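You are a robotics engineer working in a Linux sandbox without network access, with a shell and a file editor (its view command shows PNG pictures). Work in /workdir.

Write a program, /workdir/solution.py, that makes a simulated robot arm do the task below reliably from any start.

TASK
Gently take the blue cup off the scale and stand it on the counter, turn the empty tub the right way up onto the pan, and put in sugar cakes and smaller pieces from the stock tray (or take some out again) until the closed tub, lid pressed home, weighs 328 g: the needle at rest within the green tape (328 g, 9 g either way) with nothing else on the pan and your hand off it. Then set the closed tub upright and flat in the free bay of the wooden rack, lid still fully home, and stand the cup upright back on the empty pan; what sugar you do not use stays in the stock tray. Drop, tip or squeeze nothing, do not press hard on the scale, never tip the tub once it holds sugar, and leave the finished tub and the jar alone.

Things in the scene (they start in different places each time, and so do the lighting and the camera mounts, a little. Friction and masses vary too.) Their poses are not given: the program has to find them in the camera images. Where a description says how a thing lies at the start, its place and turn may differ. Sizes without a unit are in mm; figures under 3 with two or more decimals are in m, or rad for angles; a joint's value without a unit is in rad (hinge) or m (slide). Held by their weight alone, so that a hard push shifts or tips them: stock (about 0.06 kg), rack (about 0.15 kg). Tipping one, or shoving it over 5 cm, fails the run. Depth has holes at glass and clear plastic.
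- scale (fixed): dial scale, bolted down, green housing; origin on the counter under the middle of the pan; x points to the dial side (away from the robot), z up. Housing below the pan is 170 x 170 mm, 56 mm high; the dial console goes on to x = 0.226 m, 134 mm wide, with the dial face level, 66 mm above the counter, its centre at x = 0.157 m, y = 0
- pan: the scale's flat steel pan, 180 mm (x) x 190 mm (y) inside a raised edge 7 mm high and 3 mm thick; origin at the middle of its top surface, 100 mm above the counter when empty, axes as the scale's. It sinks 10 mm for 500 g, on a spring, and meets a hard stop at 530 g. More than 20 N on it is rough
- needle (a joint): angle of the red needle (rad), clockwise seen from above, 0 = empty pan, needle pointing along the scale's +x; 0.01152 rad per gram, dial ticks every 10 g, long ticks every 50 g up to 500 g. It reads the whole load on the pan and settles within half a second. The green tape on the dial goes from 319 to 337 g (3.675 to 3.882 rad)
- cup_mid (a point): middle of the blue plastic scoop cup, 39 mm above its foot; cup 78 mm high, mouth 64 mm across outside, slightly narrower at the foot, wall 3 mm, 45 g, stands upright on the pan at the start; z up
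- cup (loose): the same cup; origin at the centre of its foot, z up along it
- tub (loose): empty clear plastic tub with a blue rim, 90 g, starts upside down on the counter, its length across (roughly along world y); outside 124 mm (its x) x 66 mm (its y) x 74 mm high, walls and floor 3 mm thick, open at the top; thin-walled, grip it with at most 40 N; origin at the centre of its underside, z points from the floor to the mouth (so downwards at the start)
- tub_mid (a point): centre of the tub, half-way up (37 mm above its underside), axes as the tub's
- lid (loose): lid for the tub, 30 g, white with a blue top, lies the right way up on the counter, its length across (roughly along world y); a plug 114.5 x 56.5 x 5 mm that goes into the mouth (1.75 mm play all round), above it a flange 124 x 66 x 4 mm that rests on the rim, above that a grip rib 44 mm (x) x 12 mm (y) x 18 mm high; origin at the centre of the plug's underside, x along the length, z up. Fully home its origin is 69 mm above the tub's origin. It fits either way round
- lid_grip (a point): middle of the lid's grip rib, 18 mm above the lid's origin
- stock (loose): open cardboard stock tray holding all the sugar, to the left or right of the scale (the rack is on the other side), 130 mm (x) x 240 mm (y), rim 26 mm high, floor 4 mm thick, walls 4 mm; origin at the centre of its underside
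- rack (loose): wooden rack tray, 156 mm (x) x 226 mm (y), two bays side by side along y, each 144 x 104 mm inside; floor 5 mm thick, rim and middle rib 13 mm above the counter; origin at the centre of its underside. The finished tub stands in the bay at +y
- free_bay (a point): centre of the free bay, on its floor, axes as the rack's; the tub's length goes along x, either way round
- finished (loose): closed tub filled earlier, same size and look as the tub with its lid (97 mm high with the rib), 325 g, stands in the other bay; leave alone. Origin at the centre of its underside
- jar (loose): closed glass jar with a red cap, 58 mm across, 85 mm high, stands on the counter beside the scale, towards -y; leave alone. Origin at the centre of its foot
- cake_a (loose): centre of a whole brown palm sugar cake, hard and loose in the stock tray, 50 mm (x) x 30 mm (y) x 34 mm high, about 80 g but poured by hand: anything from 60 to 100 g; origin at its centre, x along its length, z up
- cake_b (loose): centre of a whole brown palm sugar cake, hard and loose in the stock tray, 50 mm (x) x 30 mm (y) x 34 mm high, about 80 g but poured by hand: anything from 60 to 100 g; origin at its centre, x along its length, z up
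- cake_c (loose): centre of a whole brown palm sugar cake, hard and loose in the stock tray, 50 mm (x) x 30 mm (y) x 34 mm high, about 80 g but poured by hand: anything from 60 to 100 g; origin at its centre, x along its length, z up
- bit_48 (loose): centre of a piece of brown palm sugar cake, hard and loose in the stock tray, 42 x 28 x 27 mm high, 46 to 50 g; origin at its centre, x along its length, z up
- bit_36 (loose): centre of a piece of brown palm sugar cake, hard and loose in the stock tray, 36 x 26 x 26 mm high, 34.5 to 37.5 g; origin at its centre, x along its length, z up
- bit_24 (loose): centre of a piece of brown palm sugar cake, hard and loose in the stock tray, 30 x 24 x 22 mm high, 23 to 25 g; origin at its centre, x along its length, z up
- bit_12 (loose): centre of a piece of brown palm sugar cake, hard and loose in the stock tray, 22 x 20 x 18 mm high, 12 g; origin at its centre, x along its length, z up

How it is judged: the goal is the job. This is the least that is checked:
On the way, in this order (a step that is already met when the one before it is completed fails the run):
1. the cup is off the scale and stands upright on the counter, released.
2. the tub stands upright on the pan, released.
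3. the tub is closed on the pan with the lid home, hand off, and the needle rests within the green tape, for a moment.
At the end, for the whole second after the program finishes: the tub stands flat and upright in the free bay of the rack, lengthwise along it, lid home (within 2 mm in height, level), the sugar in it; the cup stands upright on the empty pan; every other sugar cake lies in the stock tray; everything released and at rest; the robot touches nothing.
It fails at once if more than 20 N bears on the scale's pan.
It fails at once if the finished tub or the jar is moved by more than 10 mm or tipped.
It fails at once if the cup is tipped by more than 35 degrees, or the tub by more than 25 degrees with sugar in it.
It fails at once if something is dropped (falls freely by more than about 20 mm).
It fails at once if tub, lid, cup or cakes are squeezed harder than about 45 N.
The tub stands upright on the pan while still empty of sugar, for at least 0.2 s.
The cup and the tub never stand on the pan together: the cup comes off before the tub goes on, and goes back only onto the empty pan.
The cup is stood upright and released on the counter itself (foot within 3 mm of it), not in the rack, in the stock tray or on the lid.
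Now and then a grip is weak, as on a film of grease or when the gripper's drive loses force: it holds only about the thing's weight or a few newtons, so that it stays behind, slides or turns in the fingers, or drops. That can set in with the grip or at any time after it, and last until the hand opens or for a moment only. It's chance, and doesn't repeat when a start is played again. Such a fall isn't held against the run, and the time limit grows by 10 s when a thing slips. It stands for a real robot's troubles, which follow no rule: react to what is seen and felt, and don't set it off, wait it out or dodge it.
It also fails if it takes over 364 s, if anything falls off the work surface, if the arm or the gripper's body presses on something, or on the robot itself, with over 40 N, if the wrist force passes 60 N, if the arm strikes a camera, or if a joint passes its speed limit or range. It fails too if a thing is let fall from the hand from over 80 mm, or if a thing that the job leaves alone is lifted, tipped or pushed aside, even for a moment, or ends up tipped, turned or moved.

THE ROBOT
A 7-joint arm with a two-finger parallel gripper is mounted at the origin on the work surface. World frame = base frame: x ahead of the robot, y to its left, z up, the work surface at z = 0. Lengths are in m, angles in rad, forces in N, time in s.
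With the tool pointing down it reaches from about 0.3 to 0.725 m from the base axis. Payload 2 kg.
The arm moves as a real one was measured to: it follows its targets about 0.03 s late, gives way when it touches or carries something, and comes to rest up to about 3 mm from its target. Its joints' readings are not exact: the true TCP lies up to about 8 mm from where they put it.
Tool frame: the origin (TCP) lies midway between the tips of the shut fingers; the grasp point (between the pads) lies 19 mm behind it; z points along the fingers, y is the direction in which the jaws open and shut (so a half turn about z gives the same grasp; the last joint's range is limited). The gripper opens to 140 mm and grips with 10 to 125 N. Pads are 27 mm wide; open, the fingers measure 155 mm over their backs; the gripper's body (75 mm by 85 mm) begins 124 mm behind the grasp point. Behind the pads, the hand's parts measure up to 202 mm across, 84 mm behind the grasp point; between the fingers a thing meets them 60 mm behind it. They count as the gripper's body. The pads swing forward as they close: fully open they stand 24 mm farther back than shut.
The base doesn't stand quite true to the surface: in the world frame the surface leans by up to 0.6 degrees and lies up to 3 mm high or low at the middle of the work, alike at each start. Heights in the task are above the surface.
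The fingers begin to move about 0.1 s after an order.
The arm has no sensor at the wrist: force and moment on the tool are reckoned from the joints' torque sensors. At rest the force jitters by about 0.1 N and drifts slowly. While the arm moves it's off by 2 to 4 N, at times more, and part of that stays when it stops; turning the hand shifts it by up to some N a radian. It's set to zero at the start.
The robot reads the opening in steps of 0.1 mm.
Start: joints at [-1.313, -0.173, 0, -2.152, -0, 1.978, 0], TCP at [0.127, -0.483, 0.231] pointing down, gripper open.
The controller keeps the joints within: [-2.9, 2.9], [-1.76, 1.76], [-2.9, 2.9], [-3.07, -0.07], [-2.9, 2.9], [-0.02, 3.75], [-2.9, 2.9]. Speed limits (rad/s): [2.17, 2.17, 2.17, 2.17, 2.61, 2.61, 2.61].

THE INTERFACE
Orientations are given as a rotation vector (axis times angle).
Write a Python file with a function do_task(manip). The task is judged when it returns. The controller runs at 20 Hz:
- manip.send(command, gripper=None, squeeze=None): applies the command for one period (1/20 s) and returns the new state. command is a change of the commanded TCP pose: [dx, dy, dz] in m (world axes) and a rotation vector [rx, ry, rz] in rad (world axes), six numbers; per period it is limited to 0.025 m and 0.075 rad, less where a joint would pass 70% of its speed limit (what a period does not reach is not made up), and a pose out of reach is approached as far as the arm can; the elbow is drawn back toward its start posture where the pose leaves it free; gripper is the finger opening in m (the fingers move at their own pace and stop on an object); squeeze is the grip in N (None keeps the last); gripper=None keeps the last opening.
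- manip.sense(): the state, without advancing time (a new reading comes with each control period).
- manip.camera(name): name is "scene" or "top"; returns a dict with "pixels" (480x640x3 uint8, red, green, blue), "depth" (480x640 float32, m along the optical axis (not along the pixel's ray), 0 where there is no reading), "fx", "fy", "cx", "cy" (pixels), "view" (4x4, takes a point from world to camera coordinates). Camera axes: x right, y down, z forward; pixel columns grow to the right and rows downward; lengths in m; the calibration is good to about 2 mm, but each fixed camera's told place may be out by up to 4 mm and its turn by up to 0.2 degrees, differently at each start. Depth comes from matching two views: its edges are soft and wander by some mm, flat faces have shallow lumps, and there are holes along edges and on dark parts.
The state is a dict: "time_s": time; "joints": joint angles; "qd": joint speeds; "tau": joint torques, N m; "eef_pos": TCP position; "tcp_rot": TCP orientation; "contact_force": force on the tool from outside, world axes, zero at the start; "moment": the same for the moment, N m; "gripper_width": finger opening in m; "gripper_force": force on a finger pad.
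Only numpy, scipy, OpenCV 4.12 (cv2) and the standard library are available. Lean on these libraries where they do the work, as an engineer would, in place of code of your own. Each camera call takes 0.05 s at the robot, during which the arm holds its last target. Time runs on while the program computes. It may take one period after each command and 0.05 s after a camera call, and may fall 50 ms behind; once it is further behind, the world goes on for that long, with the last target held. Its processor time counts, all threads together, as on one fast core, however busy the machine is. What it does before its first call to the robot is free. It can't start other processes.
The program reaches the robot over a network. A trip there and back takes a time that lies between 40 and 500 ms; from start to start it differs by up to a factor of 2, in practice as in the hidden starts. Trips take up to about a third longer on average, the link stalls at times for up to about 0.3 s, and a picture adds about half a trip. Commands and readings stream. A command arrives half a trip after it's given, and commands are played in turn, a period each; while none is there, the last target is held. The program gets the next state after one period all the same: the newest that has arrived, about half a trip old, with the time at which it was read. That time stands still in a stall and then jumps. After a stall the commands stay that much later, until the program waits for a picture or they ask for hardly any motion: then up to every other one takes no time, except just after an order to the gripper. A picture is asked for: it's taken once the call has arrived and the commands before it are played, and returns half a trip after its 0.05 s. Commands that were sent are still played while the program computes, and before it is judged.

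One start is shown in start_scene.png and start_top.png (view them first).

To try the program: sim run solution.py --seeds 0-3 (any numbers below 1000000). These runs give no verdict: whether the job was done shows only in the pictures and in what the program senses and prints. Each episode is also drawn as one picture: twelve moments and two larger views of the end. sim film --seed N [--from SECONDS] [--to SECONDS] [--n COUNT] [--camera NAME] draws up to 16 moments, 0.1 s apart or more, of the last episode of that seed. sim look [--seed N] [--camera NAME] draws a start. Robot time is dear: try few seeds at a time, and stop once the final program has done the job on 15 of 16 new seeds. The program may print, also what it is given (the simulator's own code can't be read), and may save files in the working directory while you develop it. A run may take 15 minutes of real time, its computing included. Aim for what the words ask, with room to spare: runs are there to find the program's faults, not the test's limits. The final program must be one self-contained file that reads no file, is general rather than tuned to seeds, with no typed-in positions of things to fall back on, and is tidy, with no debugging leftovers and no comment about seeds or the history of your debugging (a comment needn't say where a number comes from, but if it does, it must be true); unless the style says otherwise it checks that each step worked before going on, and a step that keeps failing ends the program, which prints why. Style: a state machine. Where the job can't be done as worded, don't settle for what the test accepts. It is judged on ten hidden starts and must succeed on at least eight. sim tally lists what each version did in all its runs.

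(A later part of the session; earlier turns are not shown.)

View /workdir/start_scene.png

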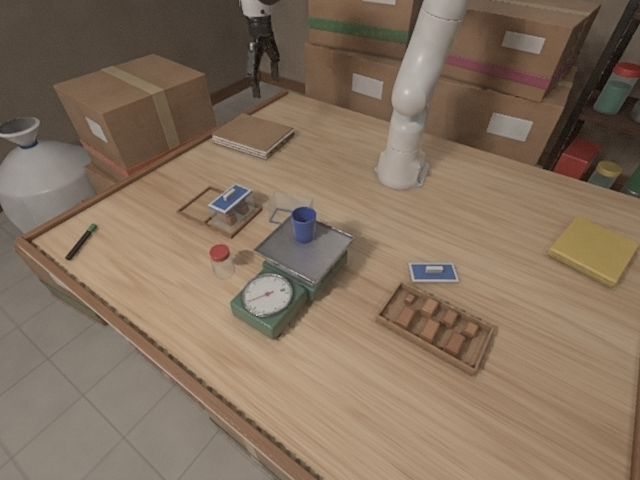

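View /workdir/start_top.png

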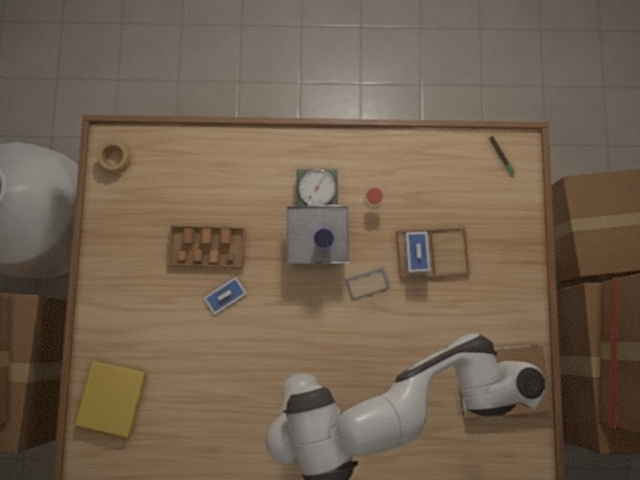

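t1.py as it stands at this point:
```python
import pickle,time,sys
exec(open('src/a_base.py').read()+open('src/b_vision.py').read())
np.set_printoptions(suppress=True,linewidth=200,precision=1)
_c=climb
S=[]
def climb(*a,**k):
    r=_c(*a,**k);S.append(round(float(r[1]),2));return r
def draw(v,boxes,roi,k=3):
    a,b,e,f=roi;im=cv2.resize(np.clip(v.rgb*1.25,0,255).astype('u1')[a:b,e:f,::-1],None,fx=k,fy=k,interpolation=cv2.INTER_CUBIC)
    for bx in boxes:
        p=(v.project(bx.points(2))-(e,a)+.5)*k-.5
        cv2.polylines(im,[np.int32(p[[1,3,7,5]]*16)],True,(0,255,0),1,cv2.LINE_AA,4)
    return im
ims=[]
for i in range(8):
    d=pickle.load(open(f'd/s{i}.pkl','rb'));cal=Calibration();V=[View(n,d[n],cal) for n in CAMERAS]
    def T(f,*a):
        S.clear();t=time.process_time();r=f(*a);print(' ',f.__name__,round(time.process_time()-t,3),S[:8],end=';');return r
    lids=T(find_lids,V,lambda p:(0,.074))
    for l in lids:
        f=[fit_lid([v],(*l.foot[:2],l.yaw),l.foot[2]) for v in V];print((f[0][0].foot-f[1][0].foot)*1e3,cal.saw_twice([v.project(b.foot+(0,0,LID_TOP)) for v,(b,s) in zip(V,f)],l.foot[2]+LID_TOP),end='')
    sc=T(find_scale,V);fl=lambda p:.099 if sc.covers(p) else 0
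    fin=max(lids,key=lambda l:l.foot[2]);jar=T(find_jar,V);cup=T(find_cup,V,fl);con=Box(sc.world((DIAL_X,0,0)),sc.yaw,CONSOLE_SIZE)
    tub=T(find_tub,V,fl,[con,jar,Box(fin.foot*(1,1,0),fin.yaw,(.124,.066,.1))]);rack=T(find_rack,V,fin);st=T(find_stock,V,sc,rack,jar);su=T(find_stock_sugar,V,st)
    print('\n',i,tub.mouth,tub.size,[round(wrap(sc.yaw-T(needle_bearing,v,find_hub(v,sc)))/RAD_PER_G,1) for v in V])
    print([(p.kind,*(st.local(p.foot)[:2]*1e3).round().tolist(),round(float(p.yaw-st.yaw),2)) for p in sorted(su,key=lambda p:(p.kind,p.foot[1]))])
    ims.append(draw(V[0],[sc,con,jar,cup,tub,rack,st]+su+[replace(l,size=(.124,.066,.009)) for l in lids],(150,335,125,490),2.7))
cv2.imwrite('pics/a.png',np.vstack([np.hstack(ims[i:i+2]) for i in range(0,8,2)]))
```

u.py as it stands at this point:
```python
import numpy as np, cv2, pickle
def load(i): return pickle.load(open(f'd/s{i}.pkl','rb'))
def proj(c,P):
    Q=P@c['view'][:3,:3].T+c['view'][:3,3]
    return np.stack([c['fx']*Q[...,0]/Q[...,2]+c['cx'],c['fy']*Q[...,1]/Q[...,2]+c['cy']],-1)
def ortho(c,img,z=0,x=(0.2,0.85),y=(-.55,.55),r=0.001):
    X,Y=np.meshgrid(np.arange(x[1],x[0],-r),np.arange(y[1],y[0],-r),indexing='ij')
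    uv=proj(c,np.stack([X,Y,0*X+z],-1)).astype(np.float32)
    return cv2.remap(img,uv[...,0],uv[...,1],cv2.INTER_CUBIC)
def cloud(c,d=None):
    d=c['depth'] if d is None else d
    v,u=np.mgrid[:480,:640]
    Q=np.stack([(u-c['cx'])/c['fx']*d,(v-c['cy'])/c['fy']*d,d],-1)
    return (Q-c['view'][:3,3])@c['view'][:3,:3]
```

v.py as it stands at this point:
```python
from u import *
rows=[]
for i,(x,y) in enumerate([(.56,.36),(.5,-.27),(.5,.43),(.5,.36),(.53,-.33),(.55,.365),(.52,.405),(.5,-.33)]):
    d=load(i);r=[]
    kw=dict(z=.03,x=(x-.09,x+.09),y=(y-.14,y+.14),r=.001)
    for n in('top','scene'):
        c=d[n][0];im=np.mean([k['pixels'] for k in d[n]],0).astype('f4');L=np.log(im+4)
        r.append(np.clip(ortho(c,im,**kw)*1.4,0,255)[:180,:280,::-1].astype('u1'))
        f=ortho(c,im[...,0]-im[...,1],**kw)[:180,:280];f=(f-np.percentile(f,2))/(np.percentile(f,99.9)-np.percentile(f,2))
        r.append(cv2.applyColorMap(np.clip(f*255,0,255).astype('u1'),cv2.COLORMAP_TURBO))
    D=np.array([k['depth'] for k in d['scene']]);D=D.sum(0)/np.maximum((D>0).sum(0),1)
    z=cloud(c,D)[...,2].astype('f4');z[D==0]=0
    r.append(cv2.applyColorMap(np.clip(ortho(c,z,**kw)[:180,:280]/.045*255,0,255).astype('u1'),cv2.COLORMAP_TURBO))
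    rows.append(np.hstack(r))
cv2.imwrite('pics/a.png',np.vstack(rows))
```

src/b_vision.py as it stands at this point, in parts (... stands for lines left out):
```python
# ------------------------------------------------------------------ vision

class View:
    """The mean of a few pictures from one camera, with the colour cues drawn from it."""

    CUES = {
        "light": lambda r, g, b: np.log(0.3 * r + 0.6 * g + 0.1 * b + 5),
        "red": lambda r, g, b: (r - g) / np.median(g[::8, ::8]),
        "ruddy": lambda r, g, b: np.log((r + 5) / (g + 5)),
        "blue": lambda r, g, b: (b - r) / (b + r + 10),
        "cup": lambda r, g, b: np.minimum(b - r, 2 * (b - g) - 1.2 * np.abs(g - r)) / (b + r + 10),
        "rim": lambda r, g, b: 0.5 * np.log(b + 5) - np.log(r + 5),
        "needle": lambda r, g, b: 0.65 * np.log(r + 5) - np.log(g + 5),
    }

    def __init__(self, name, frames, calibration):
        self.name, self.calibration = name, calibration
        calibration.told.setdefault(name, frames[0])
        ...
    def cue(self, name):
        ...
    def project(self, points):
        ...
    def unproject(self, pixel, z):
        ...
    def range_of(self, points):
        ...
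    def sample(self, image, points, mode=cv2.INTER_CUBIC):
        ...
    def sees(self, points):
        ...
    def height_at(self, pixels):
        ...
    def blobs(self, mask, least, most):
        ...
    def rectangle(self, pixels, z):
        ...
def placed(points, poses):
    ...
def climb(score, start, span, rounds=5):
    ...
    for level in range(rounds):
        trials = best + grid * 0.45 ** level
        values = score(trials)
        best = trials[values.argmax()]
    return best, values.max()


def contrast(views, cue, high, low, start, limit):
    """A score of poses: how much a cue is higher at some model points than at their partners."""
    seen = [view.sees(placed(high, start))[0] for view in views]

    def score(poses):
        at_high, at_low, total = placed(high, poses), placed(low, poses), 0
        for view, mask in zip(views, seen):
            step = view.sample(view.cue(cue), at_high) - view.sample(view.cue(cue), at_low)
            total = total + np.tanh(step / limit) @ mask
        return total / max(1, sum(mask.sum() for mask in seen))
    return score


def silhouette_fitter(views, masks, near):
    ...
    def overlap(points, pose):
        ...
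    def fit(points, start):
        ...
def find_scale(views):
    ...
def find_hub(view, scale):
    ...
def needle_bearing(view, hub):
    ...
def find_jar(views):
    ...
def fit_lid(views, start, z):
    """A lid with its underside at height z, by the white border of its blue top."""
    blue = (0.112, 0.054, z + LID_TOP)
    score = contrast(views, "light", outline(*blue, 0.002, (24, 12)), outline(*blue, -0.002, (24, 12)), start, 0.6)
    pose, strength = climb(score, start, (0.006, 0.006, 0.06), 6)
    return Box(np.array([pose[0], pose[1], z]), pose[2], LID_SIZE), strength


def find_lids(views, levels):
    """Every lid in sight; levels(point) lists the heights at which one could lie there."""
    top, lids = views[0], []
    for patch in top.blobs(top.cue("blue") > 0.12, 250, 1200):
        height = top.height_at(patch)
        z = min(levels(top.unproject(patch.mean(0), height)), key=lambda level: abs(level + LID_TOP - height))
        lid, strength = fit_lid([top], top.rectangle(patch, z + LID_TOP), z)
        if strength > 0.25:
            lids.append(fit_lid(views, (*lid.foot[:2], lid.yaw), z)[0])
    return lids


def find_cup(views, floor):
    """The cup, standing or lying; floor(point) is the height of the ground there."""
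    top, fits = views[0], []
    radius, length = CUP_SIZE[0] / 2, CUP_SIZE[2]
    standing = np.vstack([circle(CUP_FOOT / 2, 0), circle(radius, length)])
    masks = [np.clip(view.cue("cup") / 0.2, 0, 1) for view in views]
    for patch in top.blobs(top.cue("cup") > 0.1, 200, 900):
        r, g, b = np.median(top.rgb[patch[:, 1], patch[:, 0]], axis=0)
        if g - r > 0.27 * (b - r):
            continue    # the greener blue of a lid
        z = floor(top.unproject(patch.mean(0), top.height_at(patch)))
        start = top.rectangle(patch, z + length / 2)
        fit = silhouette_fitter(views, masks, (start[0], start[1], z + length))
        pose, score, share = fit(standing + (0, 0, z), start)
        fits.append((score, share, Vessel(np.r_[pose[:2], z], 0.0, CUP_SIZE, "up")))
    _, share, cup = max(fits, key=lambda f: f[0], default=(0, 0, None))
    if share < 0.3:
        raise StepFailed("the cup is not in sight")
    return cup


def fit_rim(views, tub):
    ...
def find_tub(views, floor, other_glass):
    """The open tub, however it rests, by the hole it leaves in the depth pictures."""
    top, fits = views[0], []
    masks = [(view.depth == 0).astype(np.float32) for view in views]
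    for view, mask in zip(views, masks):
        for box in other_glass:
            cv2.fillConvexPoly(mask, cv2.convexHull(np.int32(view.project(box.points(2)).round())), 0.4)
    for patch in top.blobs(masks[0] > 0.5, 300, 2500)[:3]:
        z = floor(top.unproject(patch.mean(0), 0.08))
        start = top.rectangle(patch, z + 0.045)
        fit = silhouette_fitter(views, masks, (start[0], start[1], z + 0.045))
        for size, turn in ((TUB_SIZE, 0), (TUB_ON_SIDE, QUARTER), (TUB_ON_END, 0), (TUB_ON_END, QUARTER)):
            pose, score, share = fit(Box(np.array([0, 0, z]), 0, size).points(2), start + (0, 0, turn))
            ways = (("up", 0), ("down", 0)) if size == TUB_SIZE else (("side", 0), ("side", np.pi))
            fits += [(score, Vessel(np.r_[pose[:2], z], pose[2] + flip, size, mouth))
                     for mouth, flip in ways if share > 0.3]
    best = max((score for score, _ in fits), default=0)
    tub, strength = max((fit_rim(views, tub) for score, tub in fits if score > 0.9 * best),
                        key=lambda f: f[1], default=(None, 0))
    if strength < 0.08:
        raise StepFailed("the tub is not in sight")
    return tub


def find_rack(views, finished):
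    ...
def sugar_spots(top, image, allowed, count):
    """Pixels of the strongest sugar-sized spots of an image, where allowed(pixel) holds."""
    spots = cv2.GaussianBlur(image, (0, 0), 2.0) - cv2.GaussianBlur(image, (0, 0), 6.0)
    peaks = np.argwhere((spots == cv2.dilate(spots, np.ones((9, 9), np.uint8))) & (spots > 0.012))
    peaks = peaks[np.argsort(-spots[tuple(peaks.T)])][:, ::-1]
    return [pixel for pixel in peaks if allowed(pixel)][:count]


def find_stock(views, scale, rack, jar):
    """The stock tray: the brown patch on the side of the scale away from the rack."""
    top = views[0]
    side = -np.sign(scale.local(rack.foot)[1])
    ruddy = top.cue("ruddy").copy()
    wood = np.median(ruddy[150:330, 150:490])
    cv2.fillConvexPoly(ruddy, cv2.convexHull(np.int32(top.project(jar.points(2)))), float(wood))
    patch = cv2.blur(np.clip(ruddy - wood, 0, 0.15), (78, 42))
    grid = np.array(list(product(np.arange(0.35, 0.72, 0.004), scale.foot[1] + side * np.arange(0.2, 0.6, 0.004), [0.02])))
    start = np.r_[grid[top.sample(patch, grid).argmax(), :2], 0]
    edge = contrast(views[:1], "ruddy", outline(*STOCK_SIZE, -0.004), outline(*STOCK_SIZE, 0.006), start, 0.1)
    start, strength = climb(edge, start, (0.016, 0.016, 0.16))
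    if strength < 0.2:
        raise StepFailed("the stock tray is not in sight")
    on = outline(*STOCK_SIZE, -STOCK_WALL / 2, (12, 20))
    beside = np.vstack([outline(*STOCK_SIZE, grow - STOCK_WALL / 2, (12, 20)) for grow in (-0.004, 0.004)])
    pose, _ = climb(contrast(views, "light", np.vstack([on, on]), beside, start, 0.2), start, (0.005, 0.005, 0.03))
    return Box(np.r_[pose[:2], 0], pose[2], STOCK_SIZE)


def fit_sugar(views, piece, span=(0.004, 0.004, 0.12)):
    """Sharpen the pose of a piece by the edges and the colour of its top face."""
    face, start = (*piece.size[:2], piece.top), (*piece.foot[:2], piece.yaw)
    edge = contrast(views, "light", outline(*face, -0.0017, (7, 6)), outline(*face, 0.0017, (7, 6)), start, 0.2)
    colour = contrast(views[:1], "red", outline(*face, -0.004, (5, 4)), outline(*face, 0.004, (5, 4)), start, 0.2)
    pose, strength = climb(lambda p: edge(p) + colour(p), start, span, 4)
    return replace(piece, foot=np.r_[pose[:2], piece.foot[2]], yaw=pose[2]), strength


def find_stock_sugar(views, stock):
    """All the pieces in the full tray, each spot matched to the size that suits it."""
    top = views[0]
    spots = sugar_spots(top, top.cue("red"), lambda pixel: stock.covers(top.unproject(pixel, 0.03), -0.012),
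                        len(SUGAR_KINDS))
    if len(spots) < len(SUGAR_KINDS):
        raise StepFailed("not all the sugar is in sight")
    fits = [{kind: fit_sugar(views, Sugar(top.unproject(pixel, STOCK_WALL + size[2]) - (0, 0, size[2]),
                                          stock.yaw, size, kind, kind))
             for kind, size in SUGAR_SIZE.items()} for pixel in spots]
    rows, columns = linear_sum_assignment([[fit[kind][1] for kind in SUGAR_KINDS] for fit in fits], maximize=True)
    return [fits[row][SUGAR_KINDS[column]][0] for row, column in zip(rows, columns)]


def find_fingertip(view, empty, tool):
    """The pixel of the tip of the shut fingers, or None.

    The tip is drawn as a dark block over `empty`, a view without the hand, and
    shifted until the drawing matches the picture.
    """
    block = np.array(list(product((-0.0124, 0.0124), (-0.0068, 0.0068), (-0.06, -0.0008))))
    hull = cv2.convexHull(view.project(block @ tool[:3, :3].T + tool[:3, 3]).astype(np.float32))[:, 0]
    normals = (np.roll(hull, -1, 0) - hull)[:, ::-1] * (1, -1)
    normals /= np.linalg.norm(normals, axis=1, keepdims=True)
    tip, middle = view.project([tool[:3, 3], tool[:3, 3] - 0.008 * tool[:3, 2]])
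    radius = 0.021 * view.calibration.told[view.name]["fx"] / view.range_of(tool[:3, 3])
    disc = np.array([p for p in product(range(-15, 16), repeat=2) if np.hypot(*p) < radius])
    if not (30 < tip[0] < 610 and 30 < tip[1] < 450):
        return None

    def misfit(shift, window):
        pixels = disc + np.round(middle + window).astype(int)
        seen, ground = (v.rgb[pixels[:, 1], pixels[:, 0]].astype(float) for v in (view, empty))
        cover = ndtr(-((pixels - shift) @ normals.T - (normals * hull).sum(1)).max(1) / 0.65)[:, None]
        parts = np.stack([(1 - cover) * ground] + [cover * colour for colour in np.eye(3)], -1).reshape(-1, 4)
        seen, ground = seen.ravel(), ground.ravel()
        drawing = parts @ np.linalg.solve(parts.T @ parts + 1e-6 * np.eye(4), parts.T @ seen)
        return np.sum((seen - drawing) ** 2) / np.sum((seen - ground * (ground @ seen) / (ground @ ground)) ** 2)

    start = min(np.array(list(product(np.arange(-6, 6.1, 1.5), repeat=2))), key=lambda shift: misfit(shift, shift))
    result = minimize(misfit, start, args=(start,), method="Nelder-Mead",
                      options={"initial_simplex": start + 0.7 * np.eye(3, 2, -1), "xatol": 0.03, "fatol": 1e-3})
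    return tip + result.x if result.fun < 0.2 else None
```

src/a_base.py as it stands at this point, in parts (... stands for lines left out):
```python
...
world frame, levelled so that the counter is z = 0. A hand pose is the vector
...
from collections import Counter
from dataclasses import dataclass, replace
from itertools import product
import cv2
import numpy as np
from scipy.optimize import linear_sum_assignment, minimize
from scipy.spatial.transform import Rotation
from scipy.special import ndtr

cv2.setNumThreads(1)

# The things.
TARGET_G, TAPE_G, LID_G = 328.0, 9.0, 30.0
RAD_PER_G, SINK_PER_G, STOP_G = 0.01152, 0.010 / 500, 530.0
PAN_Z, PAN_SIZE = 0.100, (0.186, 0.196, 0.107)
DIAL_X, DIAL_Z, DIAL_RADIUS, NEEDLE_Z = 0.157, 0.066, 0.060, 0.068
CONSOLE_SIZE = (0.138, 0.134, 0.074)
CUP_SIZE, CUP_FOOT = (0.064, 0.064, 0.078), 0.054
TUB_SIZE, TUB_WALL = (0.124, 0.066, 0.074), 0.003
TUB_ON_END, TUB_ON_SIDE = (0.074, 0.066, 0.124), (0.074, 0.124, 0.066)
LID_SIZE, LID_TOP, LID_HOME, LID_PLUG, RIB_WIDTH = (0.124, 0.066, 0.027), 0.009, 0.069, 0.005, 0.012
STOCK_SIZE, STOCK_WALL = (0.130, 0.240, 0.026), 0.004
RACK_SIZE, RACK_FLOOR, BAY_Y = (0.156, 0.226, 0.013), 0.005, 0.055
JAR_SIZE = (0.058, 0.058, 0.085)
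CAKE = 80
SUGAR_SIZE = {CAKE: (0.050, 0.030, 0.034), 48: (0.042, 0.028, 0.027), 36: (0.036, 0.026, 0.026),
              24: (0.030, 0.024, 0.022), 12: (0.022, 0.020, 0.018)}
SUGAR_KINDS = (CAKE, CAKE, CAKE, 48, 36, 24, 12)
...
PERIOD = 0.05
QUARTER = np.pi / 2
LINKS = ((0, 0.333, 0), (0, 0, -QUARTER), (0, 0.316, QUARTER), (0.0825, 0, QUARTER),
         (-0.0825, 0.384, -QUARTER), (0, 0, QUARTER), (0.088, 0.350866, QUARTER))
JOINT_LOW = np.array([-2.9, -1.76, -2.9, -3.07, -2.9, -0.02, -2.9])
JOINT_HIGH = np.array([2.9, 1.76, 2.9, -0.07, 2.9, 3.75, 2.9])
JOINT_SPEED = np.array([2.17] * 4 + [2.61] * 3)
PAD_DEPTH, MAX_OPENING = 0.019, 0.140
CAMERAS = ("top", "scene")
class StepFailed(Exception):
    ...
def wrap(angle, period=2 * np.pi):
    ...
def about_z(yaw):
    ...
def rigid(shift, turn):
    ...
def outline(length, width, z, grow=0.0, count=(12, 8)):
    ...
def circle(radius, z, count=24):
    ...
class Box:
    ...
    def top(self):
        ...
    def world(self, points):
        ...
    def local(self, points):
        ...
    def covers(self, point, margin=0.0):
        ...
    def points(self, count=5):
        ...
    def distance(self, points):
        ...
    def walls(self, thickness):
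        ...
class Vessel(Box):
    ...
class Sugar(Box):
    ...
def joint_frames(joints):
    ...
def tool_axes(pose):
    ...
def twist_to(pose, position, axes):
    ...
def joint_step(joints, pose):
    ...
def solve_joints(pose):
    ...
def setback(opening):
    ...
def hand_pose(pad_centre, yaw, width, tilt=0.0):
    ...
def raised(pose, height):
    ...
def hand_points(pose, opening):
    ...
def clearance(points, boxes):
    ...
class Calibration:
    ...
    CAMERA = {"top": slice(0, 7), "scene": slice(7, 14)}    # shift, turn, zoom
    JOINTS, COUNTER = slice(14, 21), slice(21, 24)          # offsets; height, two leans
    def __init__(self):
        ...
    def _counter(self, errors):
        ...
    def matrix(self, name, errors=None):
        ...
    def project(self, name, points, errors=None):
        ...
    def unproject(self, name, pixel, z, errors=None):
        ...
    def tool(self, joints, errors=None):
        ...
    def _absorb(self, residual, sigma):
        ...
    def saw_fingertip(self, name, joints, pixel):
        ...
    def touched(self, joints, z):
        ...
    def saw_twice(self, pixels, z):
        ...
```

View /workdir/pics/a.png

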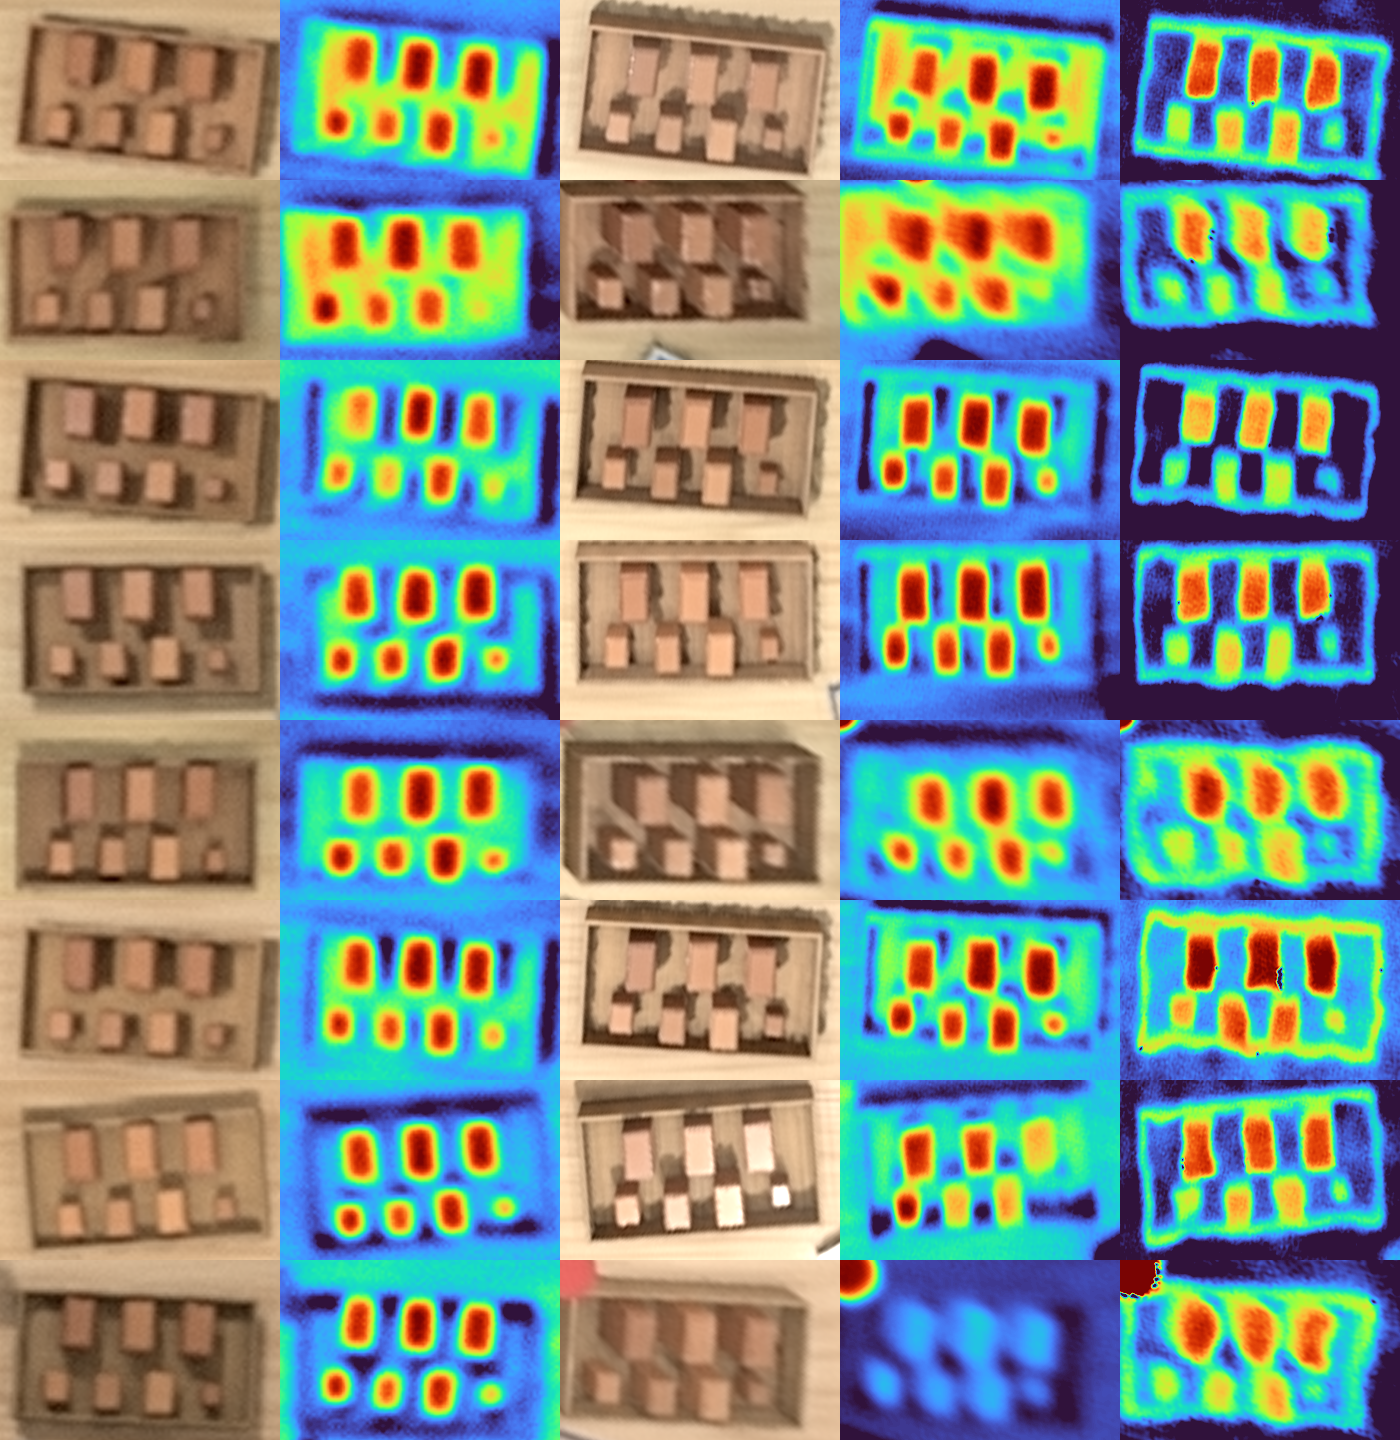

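```bash
cd /workdir; cat > t2.py <<'E'
import pickle
exec(open('src/a_base.py').read()+open('src/b_vision.py').read())
np.set_printoptions(suppress=True,linewidth=220,precision=2)
rows=[]
for i in range(8):
    d=pickle.load(open(f'd/s{i}.pkl','rb'));cal=Calibration();V=[View(n,d[n],cal) for n in CAMERAS];top=V[0]
    print(i,'wood',np.median(top.rgb[150:330,150:490],(0,1)),[(len(p),np.median(top.rgb[p[:,1],p[:,0]],0).round().tolist(),round(float(top.height_at(p)),3)) for p in top.blobs(top.cue('blue')>.12,100,9000)])
    sc=find_scale(V);print('  pan',[np.median(top.sample(top.rgb[...,k].copy(),sc.world(outline(.15,.15,.1)))) for k in range(3)])
    if i in(0,2):
        l=max(find_lids(V[:1],lambda p:(0,.074)),key=lambda l:l.foot[1])
        for v in V:
            l=fit_lid([v],(*l.foot[:2],l.yaw),0)[0]
            print('y',np.array([v.sample(v.cue('light'),l.world([(x,s*y*.001,.009) for x in np.linspace(-.04,.04,20) for s in(-1,1)])).mean() for y in range(22,37)]))
            print('x',np.array([v.sample(v.cue('light'),l.world([(s*y*.001,x,.009) for x in np.linspace(-.02,.02,20) for s in(-1,1)])).mean() for y in range(51,66)]))
        print('dial',np.array([top.sample(top.cue('light'),sc.world(circle(r*.001,.066)+(DIAL_X,0,0))).mean() for r in range(54,70)]))
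    cm=lambda a,lo,hi:cv2.applyColorMap(np.clip((a[150:335,125:490]-lo)/(hi-lo)*255,0,255).astype('u1'),cv2.COLORMAP_TURBO)
    rows.append(np.hstack([top.rgb[150:335,125:490,::-1].astype('u1'),cm(top.cue('ruddy'),0,.5),cm(top.cue('cup'),-.2,.5),cm(top.cue('blue'),-.4,.5)]))
cv2.imwrite('pics/a.png',np.vstack(rows))
E
python3 t2.py
```

View /workdir/pics/a.png

```text
0 wood [137.   116.33  91.67] [(477, [63.0, 86.0, 122.0], 0.004), (471, [54.0, 74.0, 107.0], 0.079), (367, [21.0, 31.0, 65.0], 0.118)]
  pan [np.float32(102.45782), np.float32(100.55965), np.float32(101.03139)]
y [4.49 4.56 4.66 4.78 4.89 4.98 5.05 5.09 5.11 5.09 5.06 5.01 4.96 4.91 4.88]
x [4.52 4.6  4.7  4.8  4.9  4.98 5.04 5.08 5.08 5.07 5.03 4.98 4.93 4.88 4.84]
y [4.72 4.73 4.78 4.86 4.97 5.07 5.15 5.2  5.22 5.21 5.18 5.13 5.05 4.98 4.91]
x [4.67 4.65 4.68 4.76 4.91 5.06 5.18 5.26 5.27 5.25 5.17 5.08 4.99 4.94 4.93]
dial [4.82 4.79 4.75 4.7  4.64 4.56 4.47 4.36 4.25 4.16 4.1  4.07 4.08 4.11 4.16 4.21]
1 wood [138. 119.  90.] [(502, [55.0, 81.0, 117.0], 0.075), (437, [51.0, 64.0, 89.0], 0.006), (379, [30.0, 40.0, 76.0], 0.118)]
  pan [np.float32(107.379585), np.float32(106.833015), np.float32(106.38643)]
2 wood [135.67 116.    91.  ] [(470, [45.0, 65.0, 97.0], 0.073), (457, [54.0, 73.0, 106.0], -0.002), (337, [17.0, 21.0, 46.0], 0.107)]
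  pan [np.float32(98.8764), np.float32(95.398926), np.float32(94.81409)]
y [4.34 4.42 4.52 4.63 4.74 4.83 4.9  4.94 4.96 4.95 4.92 4.88 4.85 4.82 4.8 ]
x [4.41 4.49 4.58 4.68 4.77 4.85 4.91 4.94 4.95 4.94 4.91 4.87 4.82 4.77 4.74]
y [4.55 4.58 4.66 4.77 4.9  5.01 5.09 5.13 5.14 5.13 5.1  5.05 5.   4.95 4.9 ]
x [4.54 4.52 4.53 4.57 4.66 4.77 4.86 4.92 4.95 4.96 4.96 4.94 4.91 4.87 4.84]
dial [4.86 4.83 4.78 4.73 4.67 4.59 4.5  4.39 4.29 4.22 4.17 4.16 4.19 4.23 4.29 4.35]
3 wood [133.   113.    88.33] [(470, [51.0, 72.0, 104.0], 0.082), (457, [35.0, 49.0, 71.0], 0.021), (332, [21.0, 26.0, 52.0], 0.132)]
  pan [np.float32(112.328445), np.float32(106.98235), np.float32(108.1727)]
4 wood [131.33 112.67  86.  ] [(454, [57.0, 78.0, 112.0], 0.081), (440, [66.0, 89.0, 125.0], 0.012), (350, [20.0, 27.0, 52.0], 0.126)]
  pan [np.float32(85.823975), np.float32(81.554565), np.float32(84.52358)]
5 wood [139.67 118.    95.  ] [(481, [51.0, 73.0, 109.0], 0.079), (467, [65.0, 86.0, 123.0], 0.003), (373, [24.0, 33.0, 69.0], 0.123)]
  pan [np.float32(101.37219), np.float32(95.67526), np.float32(100.72751)]
6 wood [143.33 121.    96.33] [(420, [72.0, 82.0, 110.0], 0.072), (406, [80.0, 99.0, 135.0], -0.014), (290, [48.0, 49.0, 74.0], 0.107)]
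  pan [np.float32(126.01142), np.float32(118.2505), np.float32(119.520775)]
7 wood [139.   116.    92.67] [(490, [53.0, 74.0, 107.0], 0.07), (473, [53.0, 73.0, 105.0], -0.0), (355, [20.0, 26.0, 58.0], 0.11)]
  pan [np.float32(118.5674), np.float32(117.809265), np.float32(115.88317)]
```

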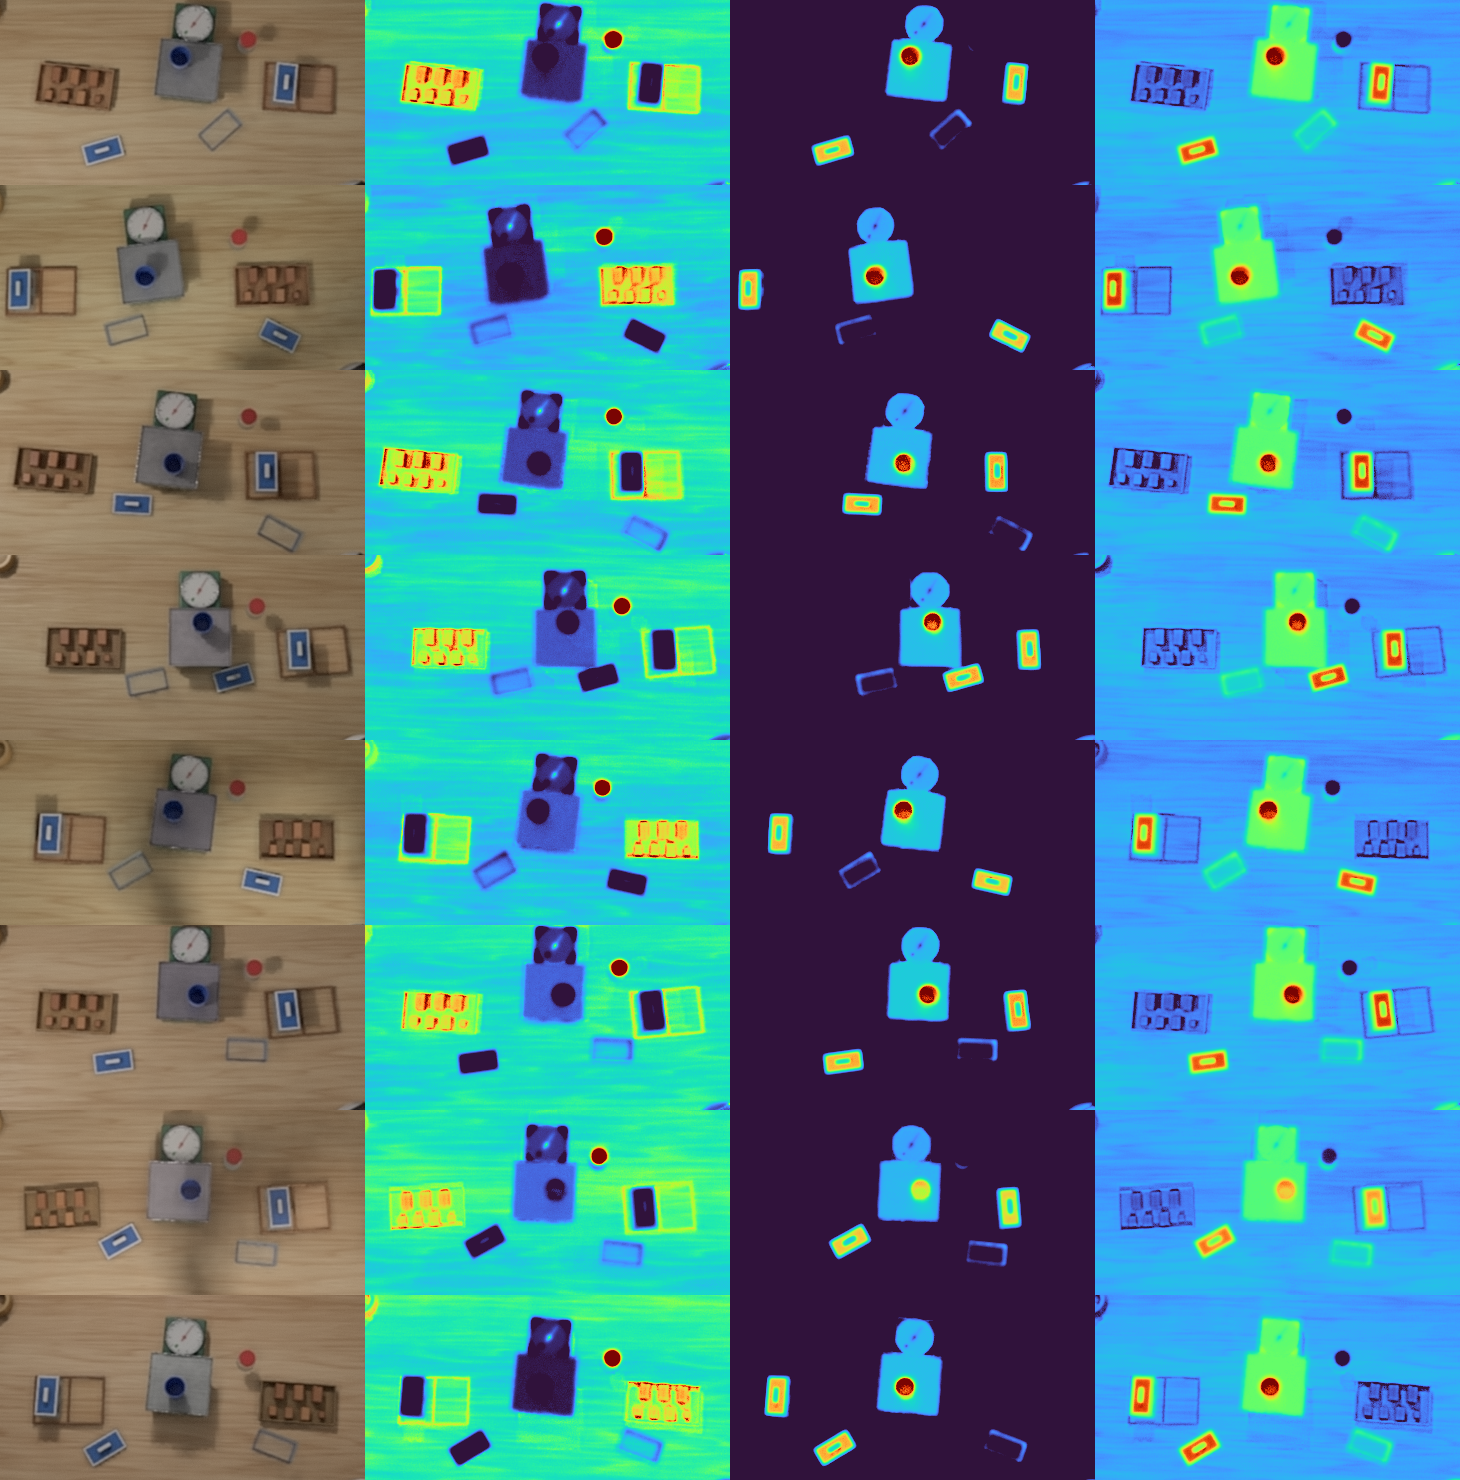

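```bash
cd /workdir; cat > ed.py <<'E'
def sub(f,*pairs):
    s=open(f).read()
    for a,b in zip(pairs[::2],pairs[1::2]):
        assert s.count(a)==1,(s.count(a),a)
        s=s.replace(a,b)
    open(f,'w').write(s)
def between(f,a,b,new):
    s=open(f).read();i=s.index(a);j=s.index(b,i);open(f,'w').write(s[:i]+new+s[j:])
E
python3 - <<'E'
from ed import *
f='src/b_vision.py'
sub(f,'''        "cup": lambda r, g, b: np.minimum(b - r, 2 * (b - g) - 1.2 * np.abs(g - r)) / (b + r + 10),\n''','',
'(r - g) / np.median(g[::8, ::8])','(r - 1.2 * g) / 100',
'(0.112, 0.054,','(0.109, 0.051,',
'''    pose, strength = climb(score, start, (0.006, 0.006, 0.06), 6)
''','''    pose, strength = climb(score, scan(score, start, 0.016), (0.003, 0.003, 0.06))
''',
'''        if strength > 0.25:
            lids''','''        if strength > 0.2 and slimness(patch) > 1.7:
            lids''',
'''    masks = [np.clip(view.cue("cup") / 0.2, 0, 1) for view in views]
    for patch in top.blobs(top.cue("cup") > 0.1, 200, 900):
        r, g, b = np.median(top.rgb[patch[:, 1], patch[:, 0]], axis=0)
        if g - r > 0.27 * (b - r):
            continue    # the greener blue of a lid
        z = floor(top.unproject(patch.mean(0), top.height_at(patch)))
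''','''    for patch in top.blobs(top.cue("blue") > 0.09, 180, 900):
        if slimness(patch) > 1.7:
            continue
        z = floor(top.unproject(patch.mean(0), top.height_at(patch)))
        edge = 0.11 if z > 0.05 else 0.05    # half-way from grey steel or yellow wood
        masks = [np.clip(0.5 + (view.cue("blue") - edge) / 0.12, 0, 1) for view in views]
''',
'top.cue("blue") > 0.12, 250','top.cue("blue") > 0.09, 220',
'''def contrast(''','''def scan(score, start, reach, step=0.002):
    """The best shift of a pose within some reach."""
    shifts = np.arange(-reach, reach + step / 2, step)
    trials = start + np.array(list(product(shifts, shifts, [0])))
    return trials[score(trials).argmax()]


def slimness(pixels):
    short, long = np.linalg.eigvalsh(np.cov(pixels.T))
    return np.sqrt(long / short)


def contrast(''',
'''                        len(SUGAR_KINDS))
''','''                        len(SUGAR_KINDS) + 1)
''','spots > 0.012','spots > 0.008','score > 0.9 * best','score > 0.97 * best')
between(f,'    edge = contrast(views[:1], "ruddy", outline(*STOCK','    return Box(np.r_[pose[:2], 0], pose[2], STOCK','''    waist = (*STOCK_SIZE[:2], STOCK_SIZE[2] / 2)
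    edge = contrast([top], "ruddy", outline(*waist, -0.002, (14, 24)), outline(*waist, 0.007, (14, 24)), start, 0.2)
    starts = np.array([scan(edge, start + (0, 0, yaw), 0.012, 0.004) for yaw in np.arange(-0.3, 0.31, 0.05)])
    pose, strength = climb(edge, starts[edge(starts).argmax()], (0.004, 0.004, 0.04))
    if strength < 0.1:
        raise StepFailed("the stock tray is not in sight")
''')
sub('src/a_base.py','0.066, 0.060, 0.068','0.066, 0.0605, 0.068')
sub('t1.py',"round(wrap(sc.yaw-T(needle_bearing,v,find_hub(v,sc)))/RAD_PER_G,1)","round(float(wrap(sc.yaw-needle_bearing(v,find_hub(v,sc)))/RAD_PER_G),1)","T(find_lids,V,","T(find_lids,V[:1],")
E
python3 t1.py
```

View /workdir/pics/a.png

```text
  find_lids 0.036 [0.6, 0.6, 0.58, 0.58, 0.24];[7.5 3.6 0. ] True[2.3 0.9 0. ] True  find_scale 0.011 [0.71];  find_jar 0.003 [];  find_cup 0.016 [];  find_tub 0.146 [0.12, 0.29];  find_rack 0.027 [1.01];  find_stock 0.013 [0.57];
Traceback (most recent call last):
  File "/workdir/t1.py", line 24, in <module>
    tub=T(find_tub,V,fl,[con,jar,Box(fin.foot*(1,1,0),fin.yaw,(.124,.066,.1))]);rack=T(find_rack,V,fin);st=T(find_stock,V,sc,rack,jar);su=T(find_stock_sugar,V,st)
                                                                                                                                          ~^^^^^^^^^^^^^^^^^^^^^^^
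  File "/workdir/t1.py", line 18, in T
    S.clear();t=time.process_time();r=f(*a);print(' ',f.__name__,round(time.process_time()-t,3),S[:8],end=';');return r
                                      ~^^^^
  File "<string>", line 610, in find_stock_sugar
StepFailed: not all the sugar is in sight
```

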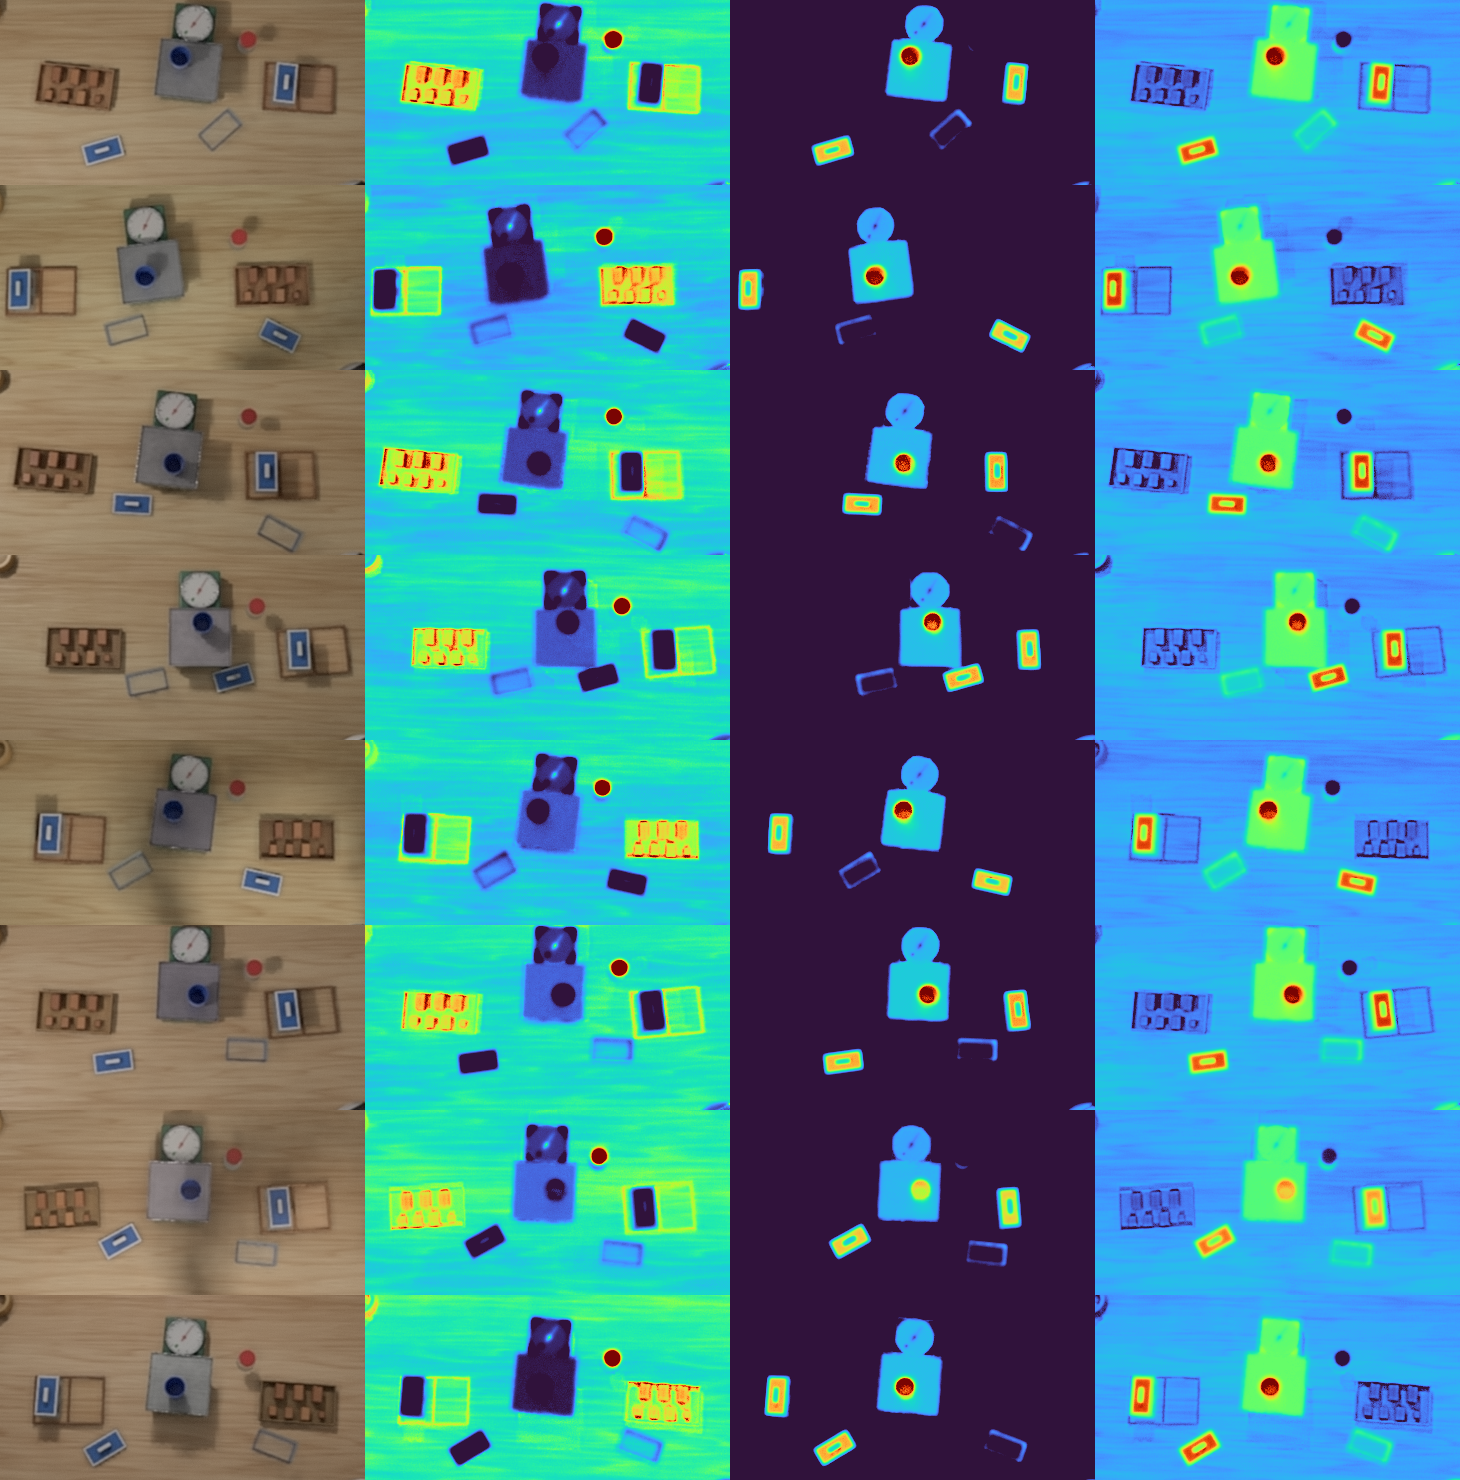

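```bash
cd /workdir; python3 - <<'E'
from ed import *
f='src/b_vision.py'
sub(f,'(r - 1.2 * g) / 100','(r - 1.1 * g) / 100')
between(f,'def fit_sugar(','def find_fingertip','''def sugar_score(views, piece):
    """A score of poses for a piece, by the edges and the colour of its top face."""
    face, start = (*piece.size[:2], piece.top), (*piece.foot[:2], piece.yaw)
    edge = contrast(views, "light", outline(*face, -0.0017, (7, 6)), outline(*face, 0.0017, (7, 6)), start, 0.2)
    colour = contrast(views[:1], "red", outline(*face, -0.004, (5, 4)), outline(*face, 0.004, (5, 4)), start, 0.2)
    return lambda poses: edge(poses) + colour(poses)


def fit_sugar(views, piece, span=(0.004, 0.004, 0.1)):
    pose, strength = climb(sugar_score(views, piece), (*piece.foot[:2], piece.yaw), span, 4)
    return replace(piece, foot=np.r_[pose[:2], piece.foot[2]], yaw=pose[2]), strength


def find_stock_sugar(views, stock):
    """All the pieces in the full tray: find the spots, largest first, then match sizes to them."""
    grid = stock.world(list(product(np.arange(-0.05, 0.051, 0.0025), np.arange(-0.105, 0.106, 0.0025), [STOCK_WALL])))
    poses = np.c_[grid[:, :2], np.full(len(grid), stock.yaw)]
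    models = {kind: Sugar(grid.mean(0), stock.yaw, size, kind, kind) for kind, size in SUGAR_SIZE.items()}
    scores = {kind: sugar_score(views, model)(poses) for kind, model in models.items()}
    taken, fits = [], []
    for kind in SUGAR_KINDS:
        free = np.ones(len(grid), bool)
        for other in taken:
            free &= np.any(np.abs(other.local(grid))[:, :2] > np.add(other.size, SUGAR_SIZE[kind])[:2] / 2 + 0.003, 1)
        spot = grid[np.where(free, scores[kind], -1).argmax()]
        taken.append(replace(models[kind], foot=spot))
        fits.append({k: fit_sugar(views, replace(model, foot=spot)) for k, model in models.items()})
    table = np.array([[fit[kind][1] for kind in SUGAR_KINDS] for fit in fits])
    rows, columns = linear_sum_assignment(table, maximize=True)
    if table[rows, columns].min() < 0.15:
        raise StepFailed("not all the sugar is in sight")
    return [fits[row][SUGAR_KINDS[column]][0] for row, column in zip(rows, columns)]


''')
E
python3 t1.py && cp pics/a.png pics/ok.png
```

```text
  find_lids 0.043 [0.6, 0.6, 0.58, 0.58, 0.24];[7.5 3.6 0. ] True[2.3 0.9 0. ] True  find_scale 0.012 [0.71];  find_jar 0.003 [];  find_cup 0.017 [];  find_tub 0.136 [0.12, 0.29];  find_rack 0.028 [1.01];  find_stock 0.014 [0.57];  find_stock_sugar 0.219 [0.78, 0.72, 0.68, 0.57, 0.48, 0.7, 0.72, 0.68];
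 0 down (0.124, 0.066, 0.074) [45.9, 45.0]
[(12, -40.0, -74.0, -0.05), (24, -45.0, 81.0, 0.05), (36, -42.0, 30.0, 0.01), (48, -40.0, -22.0, 0.03), (80, 21.0, -53.0, 0.01), (80, 21.0, 7.0, 0.05), (80, 22.0, 68.0, -0.09)]
  find_lids 0.036 [0.55, 0.55, 0.53, 0.53, 0.17];[-11.3  -8.6   0. ] True[-4.5 16.1  0. ] True  find_scale 0.012 [0.63];  find_jar 0.003 [];  find_cup 0.015 [];  find_tub 0.151 [0.08, 0.27];  find_rack 0.029 [0.38];  find_stock 0.013 [0.47];  find_stock_sugar 0.218 [0.93, 0.65, 0.58, 0.47, 0.38, 0.72, 0.51, 0.53];
 1 down (0.124, 0.066, 0.074) [47.6, 212.4]
[(12, -41.0, -71.0, 0.02), (24, -45.0, 83.0, 0.01), (36, -45.0, 31.0, 0.04), (48, -40.0, -20.0, 0.02), (80, 20.0, -52.0, -0.01), (80, 21.0, 7.0, -0.01), (80, 21.0, 66.0, -0.01)]
  find_lids 0.035 [0.62, 0.62, 0.57, 0.57, 0.22];[  1.2 -10.    0. ] True[1.4 2.8 0. ] True  find_scale 0.011 [0.7];  find_jar 0.004 [];  find_cup 0.015 [];  find_tub 0.055 [0.11, 0.34];  find_rack 0.029 [1.01];  find_stock 0.014 [0.57];  find_stock_sugar 0.218 [0.9, 0.83, 0.74, 0.67, 0.55, 0.83, 0.77, 0.63];
 2 down (0.124, 0.066, 0.074) [45.1, 44.7]
[(12, -32.0, -73.0, 0.08), (24, -31.0, 82.0, -0.02), (36, -31.0, 30.0, 0.05), (48, -29.0, -22.0, 0.01), (80, 33.0, -54.0, -0.03), (80, 34.0, 3.0, -0.01), (80, 32.0, 64.0, -0.02)]
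  find_lids 0.034 [0.6, 0.6, 0.61, 0.61, 0.29];[-3.1 -6.2  0. ] True[-1.3 -0.   0. ] True  find_scale 0.012 [0.6];  find_jar 0.003 [];  find_cup 0.016 [];  find_tub 0.106 [0.12, 0.38];  find_rack 0.029 [1.14];  find_stock 0.013 [0.5];  find_stock_sugar 0.222 [0.95, 0.82, 0.72, 0.63, 0.46, 0.81, 0.87, 0.77];
 3 down (0.124, 0.066, 0.074) [46.4, 45.4]
[(12, -30.0, -72.0, 0.05), (24, -31.0, 82.0, -0.03), (36, -30.0, 30.0, 0.02), (48, -29.0, -22.0, -0.0), (80, 34.0, -55.0, 0.02), (80, 33.0, 4.0, -0.01), (80, 34.0, 62.0, 0.05)]
  find_lids 0.035 [0.58, 0.58, 0.55, 0.55, 0.27];[4.5 2.4 0. ] True[-0.6  3.5  0. ] True  find_scale 0.011 [0.64];  find_jar 0.003 [];
Traceback (most recent call last):
  File "/workdir/t1.py", line 23, in <module>
    fin=max(lids,key=lambda l:l.foot[2]);jar=T(find_jar,V);cup=T(find_cup,V,fl);con=Box(sc.world((DIAL_X,0,0)),sc.yaw,CONSOLE_SIZE)
                                                               ~^^^^^^^^^^^^^^^
  File "/workdir/t1.py", line 18, in T
    S.clear();t=time.process_time();r=f(*a);print(' ',f.__name__,round(time.process_time()-t,3),S[:8],end=';');return r
                                      ~^^^^
  File "<string>", line 510, in find_cup
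StepFailed: the cup is not in sight
```

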